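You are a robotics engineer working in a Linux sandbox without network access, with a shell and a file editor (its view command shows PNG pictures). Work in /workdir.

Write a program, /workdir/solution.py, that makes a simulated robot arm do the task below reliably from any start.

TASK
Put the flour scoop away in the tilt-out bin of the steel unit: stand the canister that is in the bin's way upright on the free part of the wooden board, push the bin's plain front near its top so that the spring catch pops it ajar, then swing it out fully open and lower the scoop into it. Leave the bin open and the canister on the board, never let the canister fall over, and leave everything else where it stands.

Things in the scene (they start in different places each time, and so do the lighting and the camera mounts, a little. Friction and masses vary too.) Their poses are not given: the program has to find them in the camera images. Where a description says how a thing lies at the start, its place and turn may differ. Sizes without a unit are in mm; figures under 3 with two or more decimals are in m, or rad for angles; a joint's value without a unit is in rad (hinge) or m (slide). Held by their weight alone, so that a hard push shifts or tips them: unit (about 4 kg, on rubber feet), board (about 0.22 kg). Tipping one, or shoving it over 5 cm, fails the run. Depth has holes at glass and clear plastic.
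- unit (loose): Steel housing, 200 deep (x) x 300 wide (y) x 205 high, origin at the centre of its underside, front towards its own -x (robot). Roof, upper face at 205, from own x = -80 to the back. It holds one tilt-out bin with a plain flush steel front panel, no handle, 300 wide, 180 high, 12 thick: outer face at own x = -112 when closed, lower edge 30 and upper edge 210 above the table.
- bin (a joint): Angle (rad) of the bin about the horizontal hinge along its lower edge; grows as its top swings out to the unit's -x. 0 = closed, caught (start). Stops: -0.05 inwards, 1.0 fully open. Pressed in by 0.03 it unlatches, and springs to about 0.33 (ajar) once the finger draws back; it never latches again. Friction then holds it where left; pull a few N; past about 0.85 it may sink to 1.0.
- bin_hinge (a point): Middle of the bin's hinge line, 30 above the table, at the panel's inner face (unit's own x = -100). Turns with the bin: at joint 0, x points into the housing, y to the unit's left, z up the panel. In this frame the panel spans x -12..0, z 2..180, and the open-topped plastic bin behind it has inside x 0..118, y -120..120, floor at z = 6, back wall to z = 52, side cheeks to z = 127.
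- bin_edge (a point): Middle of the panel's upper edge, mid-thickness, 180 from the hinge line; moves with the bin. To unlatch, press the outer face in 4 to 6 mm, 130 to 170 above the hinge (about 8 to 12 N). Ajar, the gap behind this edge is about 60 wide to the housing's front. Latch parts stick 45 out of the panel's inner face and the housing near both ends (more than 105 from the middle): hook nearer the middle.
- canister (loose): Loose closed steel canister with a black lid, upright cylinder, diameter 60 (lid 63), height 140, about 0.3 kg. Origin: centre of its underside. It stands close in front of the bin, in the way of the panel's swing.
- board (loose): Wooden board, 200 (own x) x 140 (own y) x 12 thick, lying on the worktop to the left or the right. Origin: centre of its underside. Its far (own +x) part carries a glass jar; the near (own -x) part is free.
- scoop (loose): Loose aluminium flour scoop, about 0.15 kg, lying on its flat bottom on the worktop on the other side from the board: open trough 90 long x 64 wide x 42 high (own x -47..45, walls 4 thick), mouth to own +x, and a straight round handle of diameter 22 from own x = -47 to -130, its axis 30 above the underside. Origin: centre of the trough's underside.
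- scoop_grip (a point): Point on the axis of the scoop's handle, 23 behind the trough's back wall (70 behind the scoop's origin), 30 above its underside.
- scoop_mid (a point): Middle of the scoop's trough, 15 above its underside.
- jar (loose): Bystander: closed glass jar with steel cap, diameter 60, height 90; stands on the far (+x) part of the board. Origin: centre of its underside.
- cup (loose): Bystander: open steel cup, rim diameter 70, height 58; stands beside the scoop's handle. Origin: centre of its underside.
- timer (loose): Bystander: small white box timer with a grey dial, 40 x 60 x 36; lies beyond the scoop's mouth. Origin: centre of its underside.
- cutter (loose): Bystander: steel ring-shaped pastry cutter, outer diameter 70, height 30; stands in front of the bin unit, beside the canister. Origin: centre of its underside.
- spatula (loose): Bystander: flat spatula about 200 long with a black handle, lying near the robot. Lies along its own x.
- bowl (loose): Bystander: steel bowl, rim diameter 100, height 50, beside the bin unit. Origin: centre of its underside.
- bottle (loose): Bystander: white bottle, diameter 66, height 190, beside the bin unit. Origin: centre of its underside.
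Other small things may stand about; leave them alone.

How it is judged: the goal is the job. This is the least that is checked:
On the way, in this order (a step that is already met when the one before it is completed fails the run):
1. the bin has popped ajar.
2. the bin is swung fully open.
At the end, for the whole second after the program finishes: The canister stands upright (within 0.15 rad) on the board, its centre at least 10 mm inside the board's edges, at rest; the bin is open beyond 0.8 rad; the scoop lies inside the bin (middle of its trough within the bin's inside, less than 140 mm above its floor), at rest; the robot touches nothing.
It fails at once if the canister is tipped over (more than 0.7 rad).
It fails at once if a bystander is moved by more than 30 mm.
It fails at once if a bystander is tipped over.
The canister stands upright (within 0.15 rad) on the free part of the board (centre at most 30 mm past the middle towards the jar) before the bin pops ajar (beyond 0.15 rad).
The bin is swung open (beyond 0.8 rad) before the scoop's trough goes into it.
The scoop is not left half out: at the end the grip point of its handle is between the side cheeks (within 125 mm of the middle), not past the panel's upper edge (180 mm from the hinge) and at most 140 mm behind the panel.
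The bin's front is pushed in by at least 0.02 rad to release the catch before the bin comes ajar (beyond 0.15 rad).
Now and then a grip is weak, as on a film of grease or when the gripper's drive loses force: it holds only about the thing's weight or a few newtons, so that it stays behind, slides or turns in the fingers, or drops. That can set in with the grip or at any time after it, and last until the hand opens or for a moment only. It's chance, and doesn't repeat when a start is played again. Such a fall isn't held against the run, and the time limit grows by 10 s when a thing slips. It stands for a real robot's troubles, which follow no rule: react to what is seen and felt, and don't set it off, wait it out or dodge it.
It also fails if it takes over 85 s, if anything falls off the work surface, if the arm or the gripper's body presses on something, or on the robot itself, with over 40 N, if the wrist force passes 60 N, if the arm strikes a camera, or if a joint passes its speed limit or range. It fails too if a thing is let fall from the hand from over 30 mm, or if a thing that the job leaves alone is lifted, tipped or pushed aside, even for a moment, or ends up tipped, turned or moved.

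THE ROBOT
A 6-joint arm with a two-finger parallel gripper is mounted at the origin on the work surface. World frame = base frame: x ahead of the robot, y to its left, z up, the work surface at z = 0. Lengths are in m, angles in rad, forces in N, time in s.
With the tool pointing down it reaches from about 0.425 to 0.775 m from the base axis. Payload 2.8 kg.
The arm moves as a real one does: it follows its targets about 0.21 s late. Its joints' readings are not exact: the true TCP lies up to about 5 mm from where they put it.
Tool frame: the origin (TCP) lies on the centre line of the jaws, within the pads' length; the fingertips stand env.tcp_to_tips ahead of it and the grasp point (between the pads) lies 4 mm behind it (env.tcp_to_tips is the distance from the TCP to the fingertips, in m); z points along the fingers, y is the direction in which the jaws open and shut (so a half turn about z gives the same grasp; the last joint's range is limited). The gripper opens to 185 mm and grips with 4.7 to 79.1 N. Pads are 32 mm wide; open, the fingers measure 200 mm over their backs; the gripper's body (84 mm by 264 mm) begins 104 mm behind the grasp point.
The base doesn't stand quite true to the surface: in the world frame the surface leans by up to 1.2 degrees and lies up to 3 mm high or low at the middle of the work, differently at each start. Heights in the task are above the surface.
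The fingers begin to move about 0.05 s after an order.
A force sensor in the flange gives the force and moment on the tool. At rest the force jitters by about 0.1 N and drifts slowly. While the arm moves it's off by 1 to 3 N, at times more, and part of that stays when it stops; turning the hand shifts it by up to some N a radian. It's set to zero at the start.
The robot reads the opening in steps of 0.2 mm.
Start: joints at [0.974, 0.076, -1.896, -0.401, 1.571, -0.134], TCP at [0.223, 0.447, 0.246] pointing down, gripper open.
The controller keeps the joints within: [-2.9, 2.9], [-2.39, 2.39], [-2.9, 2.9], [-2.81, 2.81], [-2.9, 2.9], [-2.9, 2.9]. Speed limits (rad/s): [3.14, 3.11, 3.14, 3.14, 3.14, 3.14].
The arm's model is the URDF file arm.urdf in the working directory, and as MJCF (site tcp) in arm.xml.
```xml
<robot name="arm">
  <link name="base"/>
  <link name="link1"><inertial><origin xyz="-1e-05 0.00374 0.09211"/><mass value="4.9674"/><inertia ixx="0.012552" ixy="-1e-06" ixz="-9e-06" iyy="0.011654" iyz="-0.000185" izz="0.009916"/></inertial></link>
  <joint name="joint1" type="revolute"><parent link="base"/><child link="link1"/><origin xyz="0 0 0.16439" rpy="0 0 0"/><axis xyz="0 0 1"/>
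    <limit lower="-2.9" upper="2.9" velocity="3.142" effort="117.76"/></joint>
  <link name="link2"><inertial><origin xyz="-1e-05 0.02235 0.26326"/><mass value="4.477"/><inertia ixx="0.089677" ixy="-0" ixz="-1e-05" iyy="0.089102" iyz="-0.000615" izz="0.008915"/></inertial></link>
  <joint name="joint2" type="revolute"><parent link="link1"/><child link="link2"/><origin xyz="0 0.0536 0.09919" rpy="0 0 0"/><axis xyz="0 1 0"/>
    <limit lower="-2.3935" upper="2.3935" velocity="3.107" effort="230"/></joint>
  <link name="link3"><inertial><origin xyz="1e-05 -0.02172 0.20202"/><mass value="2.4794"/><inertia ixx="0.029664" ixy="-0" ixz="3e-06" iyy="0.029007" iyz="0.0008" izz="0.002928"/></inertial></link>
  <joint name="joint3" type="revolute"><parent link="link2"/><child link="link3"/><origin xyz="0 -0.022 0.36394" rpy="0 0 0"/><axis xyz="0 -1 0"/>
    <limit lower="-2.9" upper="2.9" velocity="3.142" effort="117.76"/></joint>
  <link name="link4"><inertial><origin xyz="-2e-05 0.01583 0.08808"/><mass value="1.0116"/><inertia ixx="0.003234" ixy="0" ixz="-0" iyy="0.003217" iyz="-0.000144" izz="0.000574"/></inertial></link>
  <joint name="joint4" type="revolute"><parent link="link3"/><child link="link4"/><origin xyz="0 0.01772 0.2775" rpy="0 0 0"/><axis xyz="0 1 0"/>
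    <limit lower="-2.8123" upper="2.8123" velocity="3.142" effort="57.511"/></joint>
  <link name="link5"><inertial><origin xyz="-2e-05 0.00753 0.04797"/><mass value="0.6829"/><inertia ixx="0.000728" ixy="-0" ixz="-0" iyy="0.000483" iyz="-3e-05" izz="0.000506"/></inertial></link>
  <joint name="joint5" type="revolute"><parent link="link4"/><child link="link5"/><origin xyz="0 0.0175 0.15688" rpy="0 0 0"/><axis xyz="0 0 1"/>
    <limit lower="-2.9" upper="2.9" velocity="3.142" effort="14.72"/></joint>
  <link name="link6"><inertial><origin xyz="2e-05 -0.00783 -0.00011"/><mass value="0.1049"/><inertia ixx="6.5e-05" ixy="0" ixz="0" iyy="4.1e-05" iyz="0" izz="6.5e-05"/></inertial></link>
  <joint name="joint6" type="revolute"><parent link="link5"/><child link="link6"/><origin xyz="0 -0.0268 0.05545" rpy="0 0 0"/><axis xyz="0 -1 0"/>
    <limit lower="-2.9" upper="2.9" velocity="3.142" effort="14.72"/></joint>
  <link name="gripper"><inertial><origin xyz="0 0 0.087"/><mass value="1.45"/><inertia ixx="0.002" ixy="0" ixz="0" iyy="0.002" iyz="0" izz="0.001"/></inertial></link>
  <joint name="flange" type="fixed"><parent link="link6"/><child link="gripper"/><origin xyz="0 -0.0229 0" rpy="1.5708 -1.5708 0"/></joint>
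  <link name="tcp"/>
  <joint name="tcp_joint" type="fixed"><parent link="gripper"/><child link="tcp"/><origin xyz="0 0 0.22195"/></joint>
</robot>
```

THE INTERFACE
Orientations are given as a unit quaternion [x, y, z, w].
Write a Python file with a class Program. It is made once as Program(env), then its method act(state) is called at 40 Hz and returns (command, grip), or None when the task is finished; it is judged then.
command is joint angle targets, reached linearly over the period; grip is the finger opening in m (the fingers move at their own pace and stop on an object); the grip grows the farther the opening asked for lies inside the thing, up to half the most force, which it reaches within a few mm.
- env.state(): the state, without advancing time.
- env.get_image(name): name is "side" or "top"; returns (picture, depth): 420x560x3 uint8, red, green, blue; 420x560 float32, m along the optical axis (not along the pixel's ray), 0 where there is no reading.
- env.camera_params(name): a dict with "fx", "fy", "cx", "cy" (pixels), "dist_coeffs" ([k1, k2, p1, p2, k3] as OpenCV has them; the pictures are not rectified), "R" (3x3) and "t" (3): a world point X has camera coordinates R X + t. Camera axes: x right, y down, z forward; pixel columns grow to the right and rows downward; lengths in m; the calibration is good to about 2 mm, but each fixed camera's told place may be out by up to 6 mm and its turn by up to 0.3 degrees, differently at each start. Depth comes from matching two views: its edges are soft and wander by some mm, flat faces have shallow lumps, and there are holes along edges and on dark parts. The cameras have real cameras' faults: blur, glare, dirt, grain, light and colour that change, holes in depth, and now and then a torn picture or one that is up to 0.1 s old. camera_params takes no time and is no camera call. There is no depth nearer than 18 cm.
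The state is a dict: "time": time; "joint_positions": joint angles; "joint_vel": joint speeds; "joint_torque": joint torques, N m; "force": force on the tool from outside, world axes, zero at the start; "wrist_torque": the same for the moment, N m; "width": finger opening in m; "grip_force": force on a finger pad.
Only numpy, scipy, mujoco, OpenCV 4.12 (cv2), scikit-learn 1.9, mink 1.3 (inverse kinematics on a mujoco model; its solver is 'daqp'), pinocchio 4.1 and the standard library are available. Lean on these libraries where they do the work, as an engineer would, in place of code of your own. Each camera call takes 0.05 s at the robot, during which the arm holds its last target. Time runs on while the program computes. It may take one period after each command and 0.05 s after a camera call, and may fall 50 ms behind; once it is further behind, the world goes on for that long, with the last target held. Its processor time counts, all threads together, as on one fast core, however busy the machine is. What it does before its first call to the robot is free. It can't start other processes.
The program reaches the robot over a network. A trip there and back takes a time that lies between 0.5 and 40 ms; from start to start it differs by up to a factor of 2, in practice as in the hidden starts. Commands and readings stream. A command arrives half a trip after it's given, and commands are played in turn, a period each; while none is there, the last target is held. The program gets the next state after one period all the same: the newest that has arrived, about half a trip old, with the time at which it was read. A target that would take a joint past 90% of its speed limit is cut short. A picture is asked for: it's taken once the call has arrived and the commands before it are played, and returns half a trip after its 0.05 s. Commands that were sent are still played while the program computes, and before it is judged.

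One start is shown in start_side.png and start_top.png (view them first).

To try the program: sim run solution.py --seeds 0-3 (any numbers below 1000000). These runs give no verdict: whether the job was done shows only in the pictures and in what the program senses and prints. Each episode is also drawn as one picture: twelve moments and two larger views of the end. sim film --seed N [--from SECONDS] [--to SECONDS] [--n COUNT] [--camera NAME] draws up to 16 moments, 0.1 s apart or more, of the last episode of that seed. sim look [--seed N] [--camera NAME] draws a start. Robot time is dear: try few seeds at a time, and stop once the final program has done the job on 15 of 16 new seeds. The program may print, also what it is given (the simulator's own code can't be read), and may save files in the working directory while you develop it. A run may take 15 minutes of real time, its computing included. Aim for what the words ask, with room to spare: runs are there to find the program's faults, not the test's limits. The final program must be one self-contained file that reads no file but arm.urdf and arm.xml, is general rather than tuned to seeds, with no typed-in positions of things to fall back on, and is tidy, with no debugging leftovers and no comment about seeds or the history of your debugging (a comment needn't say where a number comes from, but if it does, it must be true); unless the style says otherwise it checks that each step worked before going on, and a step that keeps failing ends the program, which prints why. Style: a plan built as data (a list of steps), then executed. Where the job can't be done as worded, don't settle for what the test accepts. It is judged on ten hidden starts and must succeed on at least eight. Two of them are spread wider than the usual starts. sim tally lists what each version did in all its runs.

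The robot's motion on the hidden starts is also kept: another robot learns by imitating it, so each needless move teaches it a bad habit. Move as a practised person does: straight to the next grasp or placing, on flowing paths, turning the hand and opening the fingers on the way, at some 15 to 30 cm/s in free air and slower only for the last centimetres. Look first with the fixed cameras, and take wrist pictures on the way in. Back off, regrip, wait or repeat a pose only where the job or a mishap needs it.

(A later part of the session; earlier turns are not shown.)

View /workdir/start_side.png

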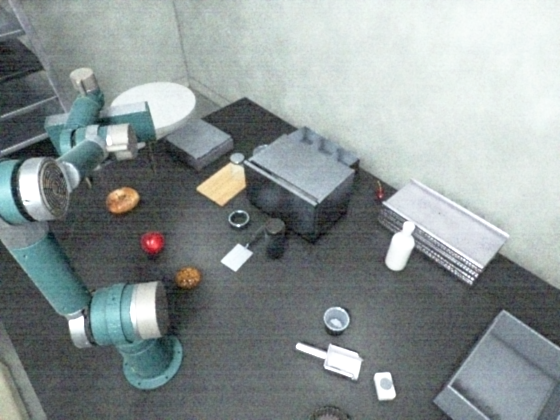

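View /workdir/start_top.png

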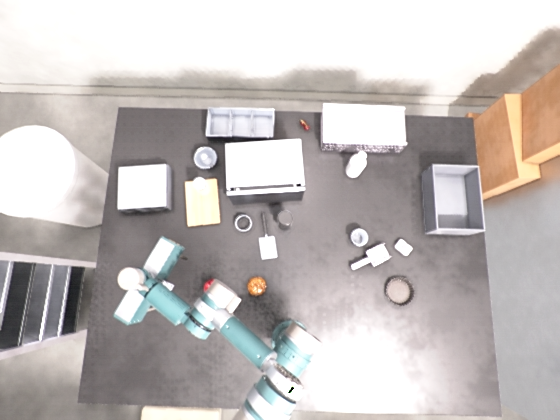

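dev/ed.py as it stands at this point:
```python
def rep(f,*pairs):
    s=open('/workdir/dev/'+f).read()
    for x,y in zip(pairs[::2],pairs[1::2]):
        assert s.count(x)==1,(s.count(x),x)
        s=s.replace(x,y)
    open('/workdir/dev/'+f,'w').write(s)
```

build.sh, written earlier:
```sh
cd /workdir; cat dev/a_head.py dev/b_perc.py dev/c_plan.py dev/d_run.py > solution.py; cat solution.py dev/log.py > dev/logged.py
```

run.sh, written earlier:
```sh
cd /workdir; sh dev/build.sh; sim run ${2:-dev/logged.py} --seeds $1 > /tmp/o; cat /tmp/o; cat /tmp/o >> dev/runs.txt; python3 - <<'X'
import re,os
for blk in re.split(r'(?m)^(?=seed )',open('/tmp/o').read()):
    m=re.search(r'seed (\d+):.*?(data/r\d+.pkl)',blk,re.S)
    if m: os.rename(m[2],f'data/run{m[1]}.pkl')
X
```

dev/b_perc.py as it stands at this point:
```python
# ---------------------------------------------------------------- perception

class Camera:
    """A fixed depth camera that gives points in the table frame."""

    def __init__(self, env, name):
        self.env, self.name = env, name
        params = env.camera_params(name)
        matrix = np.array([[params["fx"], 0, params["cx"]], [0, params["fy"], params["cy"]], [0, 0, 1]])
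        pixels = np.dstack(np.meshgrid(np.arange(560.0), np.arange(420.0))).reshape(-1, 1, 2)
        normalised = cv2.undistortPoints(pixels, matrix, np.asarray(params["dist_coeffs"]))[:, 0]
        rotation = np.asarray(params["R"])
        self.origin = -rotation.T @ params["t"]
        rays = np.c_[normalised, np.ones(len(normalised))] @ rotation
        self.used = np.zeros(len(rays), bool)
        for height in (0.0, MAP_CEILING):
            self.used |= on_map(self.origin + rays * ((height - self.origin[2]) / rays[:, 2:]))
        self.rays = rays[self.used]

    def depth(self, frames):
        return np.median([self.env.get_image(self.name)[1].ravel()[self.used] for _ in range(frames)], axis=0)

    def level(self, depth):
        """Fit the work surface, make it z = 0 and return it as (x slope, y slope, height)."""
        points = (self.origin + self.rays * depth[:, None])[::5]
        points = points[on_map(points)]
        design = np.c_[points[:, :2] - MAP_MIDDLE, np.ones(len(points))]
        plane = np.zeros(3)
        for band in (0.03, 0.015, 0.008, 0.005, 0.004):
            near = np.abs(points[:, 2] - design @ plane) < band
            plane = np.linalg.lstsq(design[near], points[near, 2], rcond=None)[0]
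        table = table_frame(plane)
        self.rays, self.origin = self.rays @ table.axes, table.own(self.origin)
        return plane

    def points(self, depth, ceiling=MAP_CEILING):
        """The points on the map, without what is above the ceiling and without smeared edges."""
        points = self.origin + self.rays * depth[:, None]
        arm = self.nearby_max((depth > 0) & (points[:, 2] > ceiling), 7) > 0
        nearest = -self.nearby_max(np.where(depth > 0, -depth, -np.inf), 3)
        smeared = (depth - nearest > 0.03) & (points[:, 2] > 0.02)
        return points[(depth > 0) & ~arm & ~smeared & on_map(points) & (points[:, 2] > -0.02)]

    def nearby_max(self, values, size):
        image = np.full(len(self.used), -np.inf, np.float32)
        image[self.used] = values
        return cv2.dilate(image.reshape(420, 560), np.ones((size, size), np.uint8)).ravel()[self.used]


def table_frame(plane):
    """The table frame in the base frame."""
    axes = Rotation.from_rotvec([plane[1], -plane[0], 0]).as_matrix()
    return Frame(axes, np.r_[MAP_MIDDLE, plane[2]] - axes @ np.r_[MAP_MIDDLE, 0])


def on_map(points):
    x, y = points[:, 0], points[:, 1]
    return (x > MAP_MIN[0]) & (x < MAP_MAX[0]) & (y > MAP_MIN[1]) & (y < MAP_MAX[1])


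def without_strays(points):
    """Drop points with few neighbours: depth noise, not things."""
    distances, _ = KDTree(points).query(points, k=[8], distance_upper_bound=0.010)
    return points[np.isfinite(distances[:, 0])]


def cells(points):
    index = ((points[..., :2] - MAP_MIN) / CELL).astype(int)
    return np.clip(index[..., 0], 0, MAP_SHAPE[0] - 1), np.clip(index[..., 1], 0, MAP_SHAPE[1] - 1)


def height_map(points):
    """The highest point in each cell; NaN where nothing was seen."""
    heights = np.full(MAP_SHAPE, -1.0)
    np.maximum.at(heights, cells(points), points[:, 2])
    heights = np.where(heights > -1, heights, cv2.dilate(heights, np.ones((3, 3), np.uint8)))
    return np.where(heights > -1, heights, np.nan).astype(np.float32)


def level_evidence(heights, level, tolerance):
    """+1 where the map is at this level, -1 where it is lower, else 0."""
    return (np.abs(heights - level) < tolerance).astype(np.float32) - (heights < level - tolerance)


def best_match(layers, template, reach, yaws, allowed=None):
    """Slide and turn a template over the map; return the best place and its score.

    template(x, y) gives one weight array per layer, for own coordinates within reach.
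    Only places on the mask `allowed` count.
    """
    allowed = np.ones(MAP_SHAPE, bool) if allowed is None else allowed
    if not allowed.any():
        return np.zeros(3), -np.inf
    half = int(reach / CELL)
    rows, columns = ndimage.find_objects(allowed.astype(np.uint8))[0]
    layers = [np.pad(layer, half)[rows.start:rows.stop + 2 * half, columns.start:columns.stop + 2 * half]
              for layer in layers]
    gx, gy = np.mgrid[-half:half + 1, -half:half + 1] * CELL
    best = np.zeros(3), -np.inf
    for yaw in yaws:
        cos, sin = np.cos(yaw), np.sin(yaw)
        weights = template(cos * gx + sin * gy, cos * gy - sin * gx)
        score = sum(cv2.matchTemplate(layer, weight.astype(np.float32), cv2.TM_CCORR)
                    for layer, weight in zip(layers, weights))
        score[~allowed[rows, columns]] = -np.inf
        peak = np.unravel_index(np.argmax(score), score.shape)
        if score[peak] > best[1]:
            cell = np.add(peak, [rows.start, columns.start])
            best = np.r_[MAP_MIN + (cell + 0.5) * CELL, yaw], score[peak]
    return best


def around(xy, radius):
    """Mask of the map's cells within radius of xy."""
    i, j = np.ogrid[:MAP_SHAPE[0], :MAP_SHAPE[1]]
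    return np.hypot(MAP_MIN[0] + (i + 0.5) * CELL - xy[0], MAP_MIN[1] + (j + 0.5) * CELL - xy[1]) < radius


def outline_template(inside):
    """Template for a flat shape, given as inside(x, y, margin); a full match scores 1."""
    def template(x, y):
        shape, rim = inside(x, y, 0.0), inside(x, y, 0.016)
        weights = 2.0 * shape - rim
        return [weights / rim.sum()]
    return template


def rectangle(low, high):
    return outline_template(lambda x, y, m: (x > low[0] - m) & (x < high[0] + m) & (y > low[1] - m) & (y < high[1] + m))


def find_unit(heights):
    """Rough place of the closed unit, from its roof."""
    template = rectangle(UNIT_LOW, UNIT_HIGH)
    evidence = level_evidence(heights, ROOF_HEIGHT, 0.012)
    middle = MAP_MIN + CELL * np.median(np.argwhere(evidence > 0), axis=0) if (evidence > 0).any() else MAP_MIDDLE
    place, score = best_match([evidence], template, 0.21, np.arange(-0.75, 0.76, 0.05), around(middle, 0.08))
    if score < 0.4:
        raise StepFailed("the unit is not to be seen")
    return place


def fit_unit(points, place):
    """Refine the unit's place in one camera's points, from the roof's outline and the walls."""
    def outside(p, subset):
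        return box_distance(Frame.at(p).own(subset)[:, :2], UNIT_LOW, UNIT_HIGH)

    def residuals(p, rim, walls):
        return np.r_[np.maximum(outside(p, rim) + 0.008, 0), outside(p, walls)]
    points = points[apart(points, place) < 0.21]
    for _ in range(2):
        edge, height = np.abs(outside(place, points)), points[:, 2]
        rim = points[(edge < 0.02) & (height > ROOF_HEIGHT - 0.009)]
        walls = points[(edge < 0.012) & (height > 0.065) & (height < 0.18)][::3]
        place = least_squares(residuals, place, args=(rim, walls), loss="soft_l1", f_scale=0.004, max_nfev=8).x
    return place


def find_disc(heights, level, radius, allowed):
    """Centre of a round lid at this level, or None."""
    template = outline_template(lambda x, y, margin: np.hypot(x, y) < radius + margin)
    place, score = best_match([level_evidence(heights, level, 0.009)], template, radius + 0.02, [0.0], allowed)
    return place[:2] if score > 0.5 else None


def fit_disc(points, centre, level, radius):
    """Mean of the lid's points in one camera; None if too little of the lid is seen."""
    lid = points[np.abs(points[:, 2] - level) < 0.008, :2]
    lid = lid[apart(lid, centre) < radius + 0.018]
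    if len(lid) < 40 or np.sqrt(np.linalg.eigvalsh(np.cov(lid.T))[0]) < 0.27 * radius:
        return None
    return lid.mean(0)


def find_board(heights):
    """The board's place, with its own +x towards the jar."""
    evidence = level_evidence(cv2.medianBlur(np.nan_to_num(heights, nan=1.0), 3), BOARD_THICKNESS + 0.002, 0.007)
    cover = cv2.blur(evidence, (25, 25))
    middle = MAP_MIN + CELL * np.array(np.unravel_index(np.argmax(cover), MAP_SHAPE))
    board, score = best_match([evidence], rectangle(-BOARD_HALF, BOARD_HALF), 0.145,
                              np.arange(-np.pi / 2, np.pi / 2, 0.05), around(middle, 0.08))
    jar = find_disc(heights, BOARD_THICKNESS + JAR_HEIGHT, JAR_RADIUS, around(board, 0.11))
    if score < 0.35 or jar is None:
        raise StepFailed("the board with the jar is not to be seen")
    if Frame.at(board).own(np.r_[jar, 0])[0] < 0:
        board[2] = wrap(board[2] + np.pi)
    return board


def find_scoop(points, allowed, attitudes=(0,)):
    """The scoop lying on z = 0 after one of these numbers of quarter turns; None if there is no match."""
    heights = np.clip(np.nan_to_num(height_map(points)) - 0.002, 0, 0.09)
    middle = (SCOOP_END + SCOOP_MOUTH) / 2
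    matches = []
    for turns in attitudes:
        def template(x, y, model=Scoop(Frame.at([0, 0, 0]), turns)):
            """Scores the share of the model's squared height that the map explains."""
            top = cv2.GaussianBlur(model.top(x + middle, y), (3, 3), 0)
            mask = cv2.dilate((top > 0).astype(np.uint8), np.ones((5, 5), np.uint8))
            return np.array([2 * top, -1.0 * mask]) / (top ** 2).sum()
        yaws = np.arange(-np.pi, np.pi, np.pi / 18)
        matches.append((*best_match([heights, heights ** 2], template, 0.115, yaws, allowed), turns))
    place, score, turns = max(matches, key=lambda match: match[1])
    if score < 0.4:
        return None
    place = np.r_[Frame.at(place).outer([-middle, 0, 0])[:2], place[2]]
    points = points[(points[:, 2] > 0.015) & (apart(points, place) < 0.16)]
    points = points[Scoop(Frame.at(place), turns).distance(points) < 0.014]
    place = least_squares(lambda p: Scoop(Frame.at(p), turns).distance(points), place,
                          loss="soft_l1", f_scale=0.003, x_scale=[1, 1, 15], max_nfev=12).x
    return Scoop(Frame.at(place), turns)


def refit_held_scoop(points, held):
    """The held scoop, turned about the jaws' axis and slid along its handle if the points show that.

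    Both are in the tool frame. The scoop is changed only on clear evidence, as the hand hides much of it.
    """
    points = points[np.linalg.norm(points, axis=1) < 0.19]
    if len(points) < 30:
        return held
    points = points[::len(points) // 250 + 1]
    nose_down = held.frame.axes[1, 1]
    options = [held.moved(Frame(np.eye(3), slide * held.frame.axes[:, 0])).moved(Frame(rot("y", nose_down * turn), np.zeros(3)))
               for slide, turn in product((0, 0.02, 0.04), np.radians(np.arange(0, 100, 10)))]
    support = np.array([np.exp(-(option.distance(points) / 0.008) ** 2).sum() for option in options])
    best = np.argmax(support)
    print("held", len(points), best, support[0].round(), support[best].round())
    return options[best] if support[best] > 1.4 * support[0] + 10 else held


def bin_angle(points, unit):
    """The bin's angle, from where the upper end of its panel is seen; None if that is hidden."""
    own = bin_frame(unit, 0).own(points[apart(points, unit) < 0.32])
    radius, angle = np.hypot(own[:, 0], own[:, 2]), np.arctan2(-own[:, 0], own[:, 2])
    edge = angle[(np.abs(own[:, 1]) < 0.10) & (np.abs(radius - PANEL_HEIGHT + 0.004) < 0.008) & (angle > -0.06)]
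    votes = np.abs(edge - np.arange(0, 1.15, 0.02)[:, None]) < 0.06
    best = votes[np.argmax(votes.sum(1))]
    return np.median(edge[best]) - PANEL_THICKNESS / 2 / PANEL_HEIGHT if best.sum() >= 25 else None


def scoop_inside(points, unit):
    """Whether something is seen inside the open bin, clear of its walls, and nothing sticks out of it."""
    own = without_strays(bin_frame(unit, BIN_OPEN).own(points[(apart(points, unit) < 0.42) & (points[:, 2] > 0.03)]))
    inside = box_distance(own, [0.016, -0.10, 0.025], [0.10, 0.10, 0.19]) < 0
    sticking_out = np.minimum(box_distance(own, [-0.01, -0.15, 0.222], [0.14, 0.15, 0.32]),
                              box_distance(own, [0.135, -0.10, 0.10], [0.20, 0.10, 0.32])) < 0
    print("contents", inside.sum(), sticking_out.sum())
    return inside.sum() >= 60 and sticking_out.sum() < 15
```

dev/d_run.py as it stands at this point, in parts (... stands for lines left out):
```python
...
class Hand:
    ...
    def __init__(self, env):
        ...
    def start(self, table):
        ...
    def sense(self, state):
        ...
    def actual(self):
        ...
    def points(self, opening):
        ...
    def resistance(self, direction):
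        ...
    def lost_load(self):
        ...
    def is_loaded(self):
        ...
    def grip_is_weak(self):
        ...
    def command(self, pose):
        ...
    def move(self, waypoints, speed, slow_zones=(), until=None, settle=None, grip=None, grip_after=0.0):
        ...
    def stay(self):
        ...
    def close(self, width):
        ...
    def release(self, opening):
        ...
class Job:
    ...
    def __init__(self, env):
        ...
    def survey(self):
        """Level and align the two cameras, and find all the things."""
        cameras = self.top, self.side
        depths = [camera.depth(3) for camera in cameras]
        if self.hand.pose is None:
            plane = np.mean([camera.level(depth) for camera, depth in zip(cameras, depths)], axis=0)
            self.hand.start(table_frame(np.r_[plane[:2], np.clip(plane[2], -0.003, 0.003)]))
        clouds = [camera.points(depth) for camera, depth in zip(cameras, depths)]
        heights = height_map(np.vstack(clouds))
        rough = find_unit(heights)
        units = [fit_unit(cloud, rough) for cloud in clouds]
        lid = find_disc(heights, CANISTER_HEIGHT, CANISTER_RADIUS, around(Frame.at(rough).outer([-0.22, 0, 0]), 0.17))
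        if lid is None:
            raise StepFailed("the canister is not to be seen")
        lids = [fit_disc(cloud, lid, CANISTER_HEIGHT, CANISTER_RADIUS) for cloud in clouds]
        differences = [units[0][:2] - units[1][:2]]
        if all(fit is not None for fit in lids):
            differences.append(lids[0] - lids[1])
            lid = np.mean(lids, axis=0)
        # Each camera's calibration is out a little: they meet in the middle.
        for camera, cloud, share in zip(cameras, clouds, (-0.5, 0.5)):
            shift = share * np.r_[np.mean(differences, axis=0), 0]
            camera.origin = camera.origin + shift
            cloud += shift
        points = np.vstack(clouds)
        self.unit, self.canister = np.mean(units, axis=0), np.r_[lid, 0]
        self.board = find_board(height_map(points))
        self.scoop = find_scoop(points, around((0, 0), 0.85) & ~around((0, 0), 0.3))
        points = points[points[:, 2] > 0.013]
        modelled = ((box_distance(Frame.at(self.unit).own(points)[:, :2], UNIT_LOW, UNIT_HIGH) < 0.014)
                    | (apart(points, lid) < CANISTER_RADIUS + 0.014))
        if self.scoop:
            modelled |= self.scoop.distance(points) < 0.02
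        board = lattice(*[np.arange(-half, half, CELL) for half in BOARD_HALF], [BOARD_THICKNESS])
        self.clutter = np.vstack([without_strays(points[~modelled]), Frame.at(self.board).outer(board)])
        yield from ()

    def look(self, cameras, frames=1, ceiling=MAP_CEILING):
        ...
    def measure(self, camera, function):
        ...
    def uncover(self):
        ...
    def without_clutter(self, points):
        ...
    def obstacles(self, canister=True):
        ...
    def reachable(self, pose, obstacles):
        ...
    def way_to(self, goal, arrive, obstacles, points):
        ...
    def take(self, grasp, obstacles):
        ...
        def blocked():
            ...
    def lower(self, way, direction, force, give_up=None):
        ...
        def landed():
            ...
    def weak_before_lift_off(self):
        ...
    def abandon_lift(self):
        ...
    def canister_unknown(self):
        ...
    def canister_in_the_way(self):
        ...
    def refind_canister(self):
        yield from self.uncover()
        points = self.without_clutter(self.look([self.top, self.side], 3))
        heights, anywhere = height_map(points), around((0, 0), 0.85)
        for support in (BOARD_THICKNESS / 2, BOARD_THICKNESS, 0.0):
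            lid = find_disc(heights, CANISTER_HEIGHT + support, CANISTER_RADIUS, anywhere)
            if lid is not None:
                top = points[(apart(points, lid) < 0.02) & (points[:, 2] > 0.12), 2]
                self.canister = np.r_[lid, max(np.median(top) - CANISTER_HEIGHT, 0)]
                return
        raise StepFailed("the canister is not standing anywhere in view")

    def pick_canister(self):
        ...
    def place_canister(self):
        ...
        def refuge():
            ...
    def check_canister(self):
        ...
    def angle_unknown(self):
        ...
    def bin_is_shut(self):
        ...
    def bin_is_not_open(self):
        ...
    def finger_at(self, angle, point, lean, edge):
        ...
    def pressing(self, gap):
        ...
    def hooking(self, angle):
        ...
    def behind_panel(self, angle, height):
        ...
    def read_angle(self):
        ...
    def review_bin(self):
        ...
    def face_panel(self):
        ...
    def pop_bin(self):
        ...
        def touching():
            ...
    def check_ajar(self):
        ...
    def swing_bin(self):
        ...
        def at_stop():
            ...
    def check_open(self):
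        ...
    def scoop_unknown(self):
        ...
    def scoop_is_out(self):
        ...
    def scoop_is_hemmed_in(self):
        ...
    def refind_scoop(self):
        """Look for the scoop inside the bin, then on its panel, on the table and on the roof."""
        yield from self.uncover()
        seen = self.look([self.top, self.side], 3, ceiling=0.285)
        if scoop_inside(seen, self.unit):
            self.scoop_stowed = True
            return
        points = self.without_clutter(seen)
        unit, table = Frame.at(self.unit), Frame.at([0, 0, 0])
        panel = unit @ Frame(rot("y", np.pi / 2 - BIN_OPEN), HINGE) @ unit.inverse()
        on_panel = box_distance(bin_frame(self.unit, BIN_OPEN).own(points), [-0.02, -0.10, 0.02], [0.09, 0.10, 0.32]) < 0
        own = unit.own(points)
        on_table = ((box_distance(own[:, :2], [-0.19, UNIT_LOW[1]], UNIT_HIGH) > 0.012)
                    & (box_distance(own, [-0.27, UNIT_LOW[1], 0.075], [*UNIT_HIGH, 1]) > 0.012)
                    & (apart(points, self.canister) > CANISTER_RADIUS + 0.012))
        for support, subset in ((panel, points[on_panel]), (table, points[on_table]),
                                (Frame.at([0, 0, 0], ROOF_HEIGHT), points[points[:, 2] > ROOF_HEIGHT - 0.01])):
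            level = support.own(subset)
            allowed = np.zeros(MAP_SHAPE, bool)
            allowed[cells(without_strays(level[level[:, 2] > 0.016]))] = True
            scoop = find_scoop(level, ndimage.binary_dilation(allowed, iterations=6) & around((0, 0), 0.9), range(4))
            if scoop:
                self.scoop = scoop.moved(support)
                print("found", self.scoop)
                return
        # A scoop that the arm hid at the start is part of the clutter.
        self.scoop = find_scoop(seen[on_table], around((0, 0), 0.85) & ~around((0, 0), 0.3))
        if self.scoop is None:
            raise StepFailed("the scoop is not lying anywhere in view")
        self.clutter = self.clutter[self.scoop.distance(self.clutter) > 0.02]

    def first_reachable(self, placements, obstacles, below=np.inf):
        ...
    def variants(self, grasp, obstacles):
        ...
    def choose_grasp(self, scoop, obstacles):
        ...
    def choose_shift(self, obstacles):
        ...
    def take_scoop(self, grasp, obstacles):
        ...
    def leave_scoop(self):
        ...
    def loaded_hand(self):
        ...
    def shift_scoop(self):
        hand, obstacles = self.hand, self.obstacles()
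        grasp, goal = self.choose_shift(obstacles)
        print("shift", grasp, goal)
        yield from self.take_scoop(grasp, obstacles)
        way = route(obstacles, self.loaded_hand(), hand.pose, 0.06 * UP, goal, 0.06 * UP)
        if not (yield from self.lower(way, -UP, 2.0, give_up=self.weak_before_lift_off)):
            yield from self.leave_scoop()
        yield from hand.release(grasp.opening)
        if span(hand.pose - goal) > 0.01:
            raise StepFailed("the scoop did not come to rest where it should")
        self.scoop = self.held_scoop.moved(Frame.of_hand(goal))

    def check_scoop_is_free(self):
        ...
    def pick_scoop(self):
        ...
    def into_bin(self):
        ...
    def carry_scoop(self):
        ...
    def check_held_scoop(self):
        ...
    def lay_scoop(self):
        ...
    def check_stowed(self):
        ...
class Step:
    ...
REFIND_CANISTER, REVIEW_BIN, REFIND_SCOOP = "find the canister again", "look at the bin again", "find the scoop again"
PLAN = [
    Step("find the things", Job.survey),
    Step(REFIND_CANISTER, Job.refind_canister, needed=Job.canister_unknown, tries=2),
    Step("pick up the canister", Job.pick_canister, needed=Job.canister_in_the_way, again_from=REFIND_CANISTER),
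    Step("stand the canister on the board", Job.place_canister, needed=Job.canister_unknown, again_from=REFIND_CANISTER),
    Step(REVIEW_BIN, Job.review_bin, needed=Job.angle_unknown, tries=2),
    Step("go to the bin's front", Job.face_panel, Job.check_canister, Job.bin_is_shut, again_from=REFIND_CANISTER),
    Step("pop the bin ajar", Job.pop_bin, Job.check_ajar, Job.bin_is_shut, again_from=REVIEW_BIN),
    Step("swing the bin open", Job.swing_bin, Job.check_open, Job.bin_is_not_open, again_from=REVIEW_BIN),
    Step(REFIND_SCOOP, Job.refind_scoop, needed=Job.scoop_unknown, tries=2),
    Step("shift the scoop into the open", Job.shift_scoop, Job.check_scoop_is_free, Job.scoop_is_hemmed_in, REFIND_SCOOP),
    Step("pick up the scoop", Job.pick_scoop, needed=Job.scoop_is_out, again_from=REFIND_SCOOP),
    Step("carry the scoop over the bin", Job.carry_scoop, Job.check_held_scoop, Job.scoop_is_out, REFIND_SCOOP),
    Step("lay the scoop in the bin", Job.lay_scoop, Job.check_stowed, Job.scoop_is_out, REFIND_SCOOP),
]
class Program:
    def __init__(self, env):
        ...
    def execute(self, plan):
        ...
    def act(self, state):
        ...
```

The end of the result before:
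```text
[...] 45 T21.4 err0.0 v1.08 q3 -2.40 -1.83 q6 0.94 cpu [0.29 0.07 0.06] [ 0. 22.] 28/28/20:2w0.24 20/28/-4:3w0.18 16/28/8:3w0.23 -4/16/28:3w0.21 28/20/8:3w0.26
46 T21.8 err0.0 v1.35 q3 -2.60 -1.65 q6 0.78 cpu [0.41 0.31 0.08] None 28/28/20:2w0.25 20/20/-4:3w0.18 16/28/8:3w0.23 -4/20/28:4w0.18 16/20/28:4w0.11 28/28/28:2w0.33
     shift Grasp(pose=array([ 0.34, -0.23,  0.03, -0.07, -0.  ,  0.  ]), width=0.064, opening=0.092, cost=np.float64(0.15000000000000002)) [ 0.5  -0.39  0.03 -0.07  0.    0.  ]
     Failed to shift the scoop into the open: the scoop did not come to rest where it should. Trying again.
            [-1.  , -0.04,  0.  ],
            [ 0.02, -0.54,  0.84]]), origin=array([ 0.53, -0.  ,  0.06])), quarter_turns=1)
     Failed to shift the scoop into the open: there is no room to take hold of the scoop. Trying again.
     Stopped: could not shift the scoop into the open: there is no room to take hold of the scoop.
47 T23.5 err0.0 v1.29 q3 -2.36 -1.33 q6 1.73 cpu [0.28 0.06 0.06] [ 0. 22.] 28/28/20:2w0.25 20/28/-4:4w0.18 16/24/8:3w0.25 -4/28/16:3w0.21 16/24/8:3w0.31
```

```bash
cd /workdir; python3 - <<'E'
import sys;sys.path.insert(0,'dev')
from ed import rep
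rep('b_perc.py','''after one of these numbers of quarter turns; None if there is no match."""''','''after one of these numbers of quarter turns, and the match's score.

    The scoop is None if there is no fair match.
    """''','''    if score < 0.4:
        return None
    place = np.r_''','''    if score < 0.4:
        return None, score
    place = np.r_''','return Scoop(Frame.at(place), turns)\n','return Scoop(Frame.at(place), turns), score\n')
rep('d_run.py','if span(hand.pose - goal) > 0.01:','if hand.pose[2] > goal[2] + 0.01:',
'self.scoop = find_scoop(points, around((0, 0), 0.85) & ~around((0, 0), 0.3))','self.scoop, _ = find_scoop(points, within_reach())',
'''        for support, subset in ((panel''','''        matches = []
        for support, subset in ((panel''',
'''            scoop = find_scoop(level, ndimage.binary_dilation(allowed, iterations=6) & around((0, 0), 0.9), range(4))
            if scoop:
                self.scoop = scoop.moved(support)
                print("found", self.scoop)
                return
        # A scoop that the arm hid at the start is part of the clutter.
        self.scoop = find_scoop(seen[on_table], around((0, 0), 0.85) & ~around((0, 0), 0.3))
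''','''            scoop, score = find_scoop(level, ndimage.binary_dilation(allowed, iterations=6) & within_reach(), range(4))
            print("match", score, scoop and (scoop.moved(support).frame.origin, scoop.quarter_turns))
            if scoop:
                matches.append((score, scoop.moved(support)))
        if matches:
            _, self.scoop = max(matches, key=lambda match: match[0])
            return
        # A scoop that the arm hid at the start is part of the clutter.
        self.scoop, _ = find_scoop(seen[on_table], within_reach())
''','heights, anywhere = height_map(points), around((0, 0), 0.85)','heights, anywhere = height_map(points), within_reach()')
rep('b_perc.py','def outline_template','''def within_reach():
    return around((0, 0), 0.85) & ~around((0, 0), 0.28)


def outline_template''')
E
sh dev/build.sh;  OMP_NUM_THREADS=1 OPENBLAS_NUM_THREADS=1 python3 dev/t_plan.py 14 20 34 39 42 46; sh dev/run.sh 3,14,39,42
```

```text
14 T28.9 err3.5 v2.19 q3 -2.38 -0.88 q6 2.53 cpu [0.27 0.09 0.07] [ 0. 22.] 28/28/20:2w0.25 20/28/-4:3w0.18 16/28/8:3w0.25 -4/20/12:3w0.27 12/28/20:3w0.11 28/28/20:3w0.11 20/20/12:3w0.31
     shift Grasp(pose=array([ 0.62, -0.23,  0.03,  0.05,  0.63,  0.  ]), width=0.022, opening=0.046, cost=np.float64(1.4420000000000002)) [ 0.46 -0.31  0.03  0.05  0.63  0.  ]
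20 T29.0 err0.0 v1.85 q3 -2.34 -1.19 q6 2.75 cpu [0.27 0.09 0.03] [ -0. -22.] 28/28/20:2w0.25 20/28/-4:3w0.18 16/28/8:3w0.23 -4/20/24:4w0.21 24/28/20:3w0.11 8/28/28:3w0.11 20/24/8:3w0.25
     shift Grasp(pose=array([ 0.61, -0.41,  0.03,  1.28, -0.  ,  0.  ]), width=0.08700000000000001, opening=0.118, cost=np.float64(0.4395)) [ 0.41 -0.45  0.03  0.78 -0.    0.  ]
34 T27.1 err3.6 v2.04 q3 -2.34 -0.73 q6 0.92 cpu [0.25 0.1  0.04] [ 0. 22.] 28/28/20:2w0.25 20/28/-4:3w0.18 16/28/8:3w0.23 -4/28/12:3w0.25 12/24/28:3w0.11 28/28/28:3w0.11 28/20/8:3w0.25
     shift Grasp(pose=array([ 0.6 ,  0.41,  0.03,  0.77, -0.16, -0.21]), width=0.064, opening=0.092, cost=np.float64(0.9890000000000001)) [ 0.4   0.53  0.03  0.77 -0.16 -0.21]
39 T29.2 err0.0 v1.92 q3 -2.33 -1.00 q6 2.46 cpu [0.28 0.1  0.06] [ 0. 22.] 28/28/20:2w0.24 8/28/-4:3w0.18 16/28/8:3w0.23 -4/24/24:4w0.25 24/28/24:3w0.11 28/28/28:3w0.11 24/20/8:3w0.31
     shift Grasp(pose=array([ 0.65, -0.27,  0.03, -1.6 ,  0.  , -0.26]), width=0.08700000000000001, opening=0.118, cost=np.float64(0.6495)) [ 0.45 -0.39  0.03 -1.6   0.   -0.26]
42 T28.6 err0.0 v1.86 q3 -2.21 -0.55 q6 2.22 cpu [0.26 0.09 0.08] [ 0. 12.] 28/28/20:2w0.24 20/28/-4:3w0.18 16/28/8:3w0.23 -4/16/16:3w0.21 28/24/20:3w0.11 4/28/16:3w0.11 24/28/8:3w0.33
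     shift Grasp(pose=array([ 0.51, -0.29,  0.03,  0.76, -0.  ,  0.  ]), width=0.064, opening=0.092, cost=np.float64(0.09)) [ 0.51 -0.45  0.03  0.26  0.    0.  ]
46 T29.0 err0.0 v1.84 q3 -2.60 -0.60 q6 2.59 cpu [0.27 0.08 0.07] [ 0. 12.] 28/28/20:2w0.25 20/20/-4:3w0.18 16/28/8:3w0.23 -4/20/28:4w0.18 16/20/28:4w0.11 28/28/24:3w0.11 28/28/12:4w0.31
     shift Grasp(pose=array([ 0.34, -0.23,  0.03, -0.07, -0.  ,  0.  ]), width=0.064, opening=0.092, cost=np.float64(0.15000000000000002)) [ 0.5  -0.39  0.03 -0.07  0.    0.  ]
seed 3: ran (25.46 s, 0.44 s of it while the program computed)
  peaks (forces smoothed over 0.04 s; joint_speed as a share of its limit): {'wrist_N': 13.01, 'joint_speed': 0.39}
  printed:
    0.04 find the things
    0.04 pick up the canister
    3.79 stand the canister on the board
    Failed to stand the canister on the board: the grip was weak. Trying again.
    4.22 pick up the canister
    4.62 stand the canister on the board
    landed True 0.0019243817885463005
    8.42 go to the bin's front
    11.18 pop the bin ajar
    panel 0.001027736469551519
    angle 0.3277698016616578
    13.72 swing the bin open
    stop True 0.0018138357705386886
    angle 0.9738118600574134
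    15.88 pick up the scoop
    grasp Grasp(pose=array([ 0.4303,  0.3208,  0.0321,  0.2023, -0.4887,  0.384 ]), width=0.022, opening=0.05, cost=np.float64(0.8440000000000001)) [ 0.4203  0.1032  0.1334  0.23   -0.3175 -0.2105]
    18.91 carry the scoop over the bin
    held 176 0 152.0 152.0
    21.35 lay the scoop in the bin
    landed True 0.0010636655132019877
    contents 271 0
    Done: the canister is on the board and the scoop lies in the open bin.
    data/r1799222447227897235.pkl
seed 14: ran (32.59 s, 0.44 s of it while the program computed)
  peaks (forces smoothed over 0.04 s; joint_speed as a share of its limit): {'wrist_N': 11.79, 'joint_speed': 0.64}
  printed:
    0.04 find the things
    0.04 pick up the canister
    4.09 stand the canister on the board
    landed True -0.0013793983272624016
    7.14 go to the bin's front
    9.33 pop the bin ajar
    panel 0.002409777950865237
    angle 0.3386541005160272
    12.03 swing the bin open
    stop True 0.0010820798096749455
    angle 0.976653465800485
    14.17 shift the scoop into the open
    shift Grasp(pose=array([ 0.6387, -0.2263,  0.0307,  0.034 ,  0.6283,  0.1047]), width=0.022, opening=0.046, cost=np.float64(1.5710000000000002)) [ 0.4787 -0.3063  0.0307  0.034   0.6283  0.1047]
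    Failed to shift the scoop into the open: the grip was weak. Trying again.
    17.89 shift the scoop into the open
    shift Grasp(pose=array([ 0.6387, -0.2263,  0.0307,  0.034 ,  0.6283,  0.1047]), width=0.022, opening=0.046, cost=np.float64(1.5710000000000002)) [ 0.4787 -0.3063  0.0307  0.034   0.6283  0.1047]
    landed True -0.0012796342149001584
    20.72 pick up the scoop
    grasp Grasp(pose=array([ 0.4623, -0.3086,  0.0272, -3.1076,  0.    ,  0.384 ]), width=0.022, opening=0.05, cost=np.float64(0.0)) [ 0.4849  0.0267  0.1274 -0.2233  0.     -0.1868]
    24.77 carry the scoop over the bin
    held 166 0 139.0 139.0
    28.56 lay the scoop in the bin
    landed True -0.0006588708638692033
    contents 239 0
    Done: the canister is on the board and the scoop lies in the open bin.
    data/r1799222447132839757.pkl
seed 39: ran (31.95 s, 0.47 s of it while the program computed)
  peaks (forces smoothed over 0.04 s; joint_speed as a share of its limit): {'wrist_N': 15.07, 'joint_speed': 0.6}
  printed:
    0.07 find the things
    0.07 pick up the canister
    4.42 stand the canister on the board
    landed True -0.003010224120856206
    7.95 go to the bin's front
    10.36 pop the bin ajar
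    panel -0.0012087000124390433
    angle 0.32517621507523553
    12.82 swing the bin open
    stop True 0.0008486361851038286
    angle 0.9677640872925116
    14.93 shift the scoop into the open
    shift Grasp(pose=array([ 0.6448, -0.2695,  0.0271, -1.6053,  0.    , -0.2618]), width=0.08700000000000001, opening=0.118, cost=np.float64(0.6495)) [ 0.4448 -0.3895  0.0271 -1.6053  0.     -0.2618]
    landed True -0.0009185391586642964
    21.59 pick up the scoop
    grasp Grasp(pose=array([ 0.4372, -0.39  ,  0.0272, -3.1761,  0.    ,  0.384 ]), width=0.022, opening=0.05, cost=np.float64(0.0)) [ 0.486  -0.0471  0.1274 -0.1114  0.     -0.1868]
    24.27 carry the scoop over the bin
    held 179 0 138.0 138.0
    28.03 lay the scoop in the bin
    landed True -0.002614782608056295
    contents 290 0
    Done: the canister is on the board and the scoop lies in the open bin.
    data/r1799222446803152811.pkl
seed 42: ran (31.67 s, 0.5 s of it while the program computed)
  peaks (forces smoothed over 0.04 s; joint_speed as a share of its limit): {'wrist_N': 11.54, 'joint_speed': 0.59}
  printed:
    0.07 find the things
    0.07 pick up the canister
    4.19 stand the canister on the board
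    landed True -0.0008524936223967272
    7.37 go to the bin's front
    9.53 pop the bin ajar
    panel 0.0010780675082613207
    angle 0.34169464296288243
    12.11 swing the bin open
    stop True 0.0018874283047363594
    angle 0.9726518369059253
    14.30 shift the scoop into the open
    shift Grasp(pose=array([ 0.507 , -0.2913,  0.027 ,  0.7572, -0.    ,  0.    ]), width=0.064, opening=0.092, cost=np.float64(0.09)) [ 0.507  -0.4513  0.027   0.2572  0.      0.    ]
    landed True -0.0005744141625140461
    20.09 pick up the scoop
    grasp Grasp(pose=array([ 0.5838, -0.4311,  0.0271, -2.8844,  0.    ,  0.2094]), width=0.022, opening=0.05, cost=np.float64(0.14)) [ 0.505   0.0163  0.1275 -0.0628  0.     -0.3614]
    23.62 carry the scoop over the bin
    held 131 0 104.0 104.0
    27.71 lay the scoop in the bin
    landed True -0.0014631829690923426
    contents 226 0
    Done: the canister is on the board and the scoop lies in the open bin.
    data/r1799222446877708494.pkl
seed 3 drawn, picture: /workdir/pics/film_58_3.png
seed 14 drawn, picture: /workdir/pics/film_58_14.png
seed 39 drawn, picture: /workdir/pics/film_58_39.png
seed 42 drawn, picture: /workdir/pics/film_58_42.png
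4 run
```

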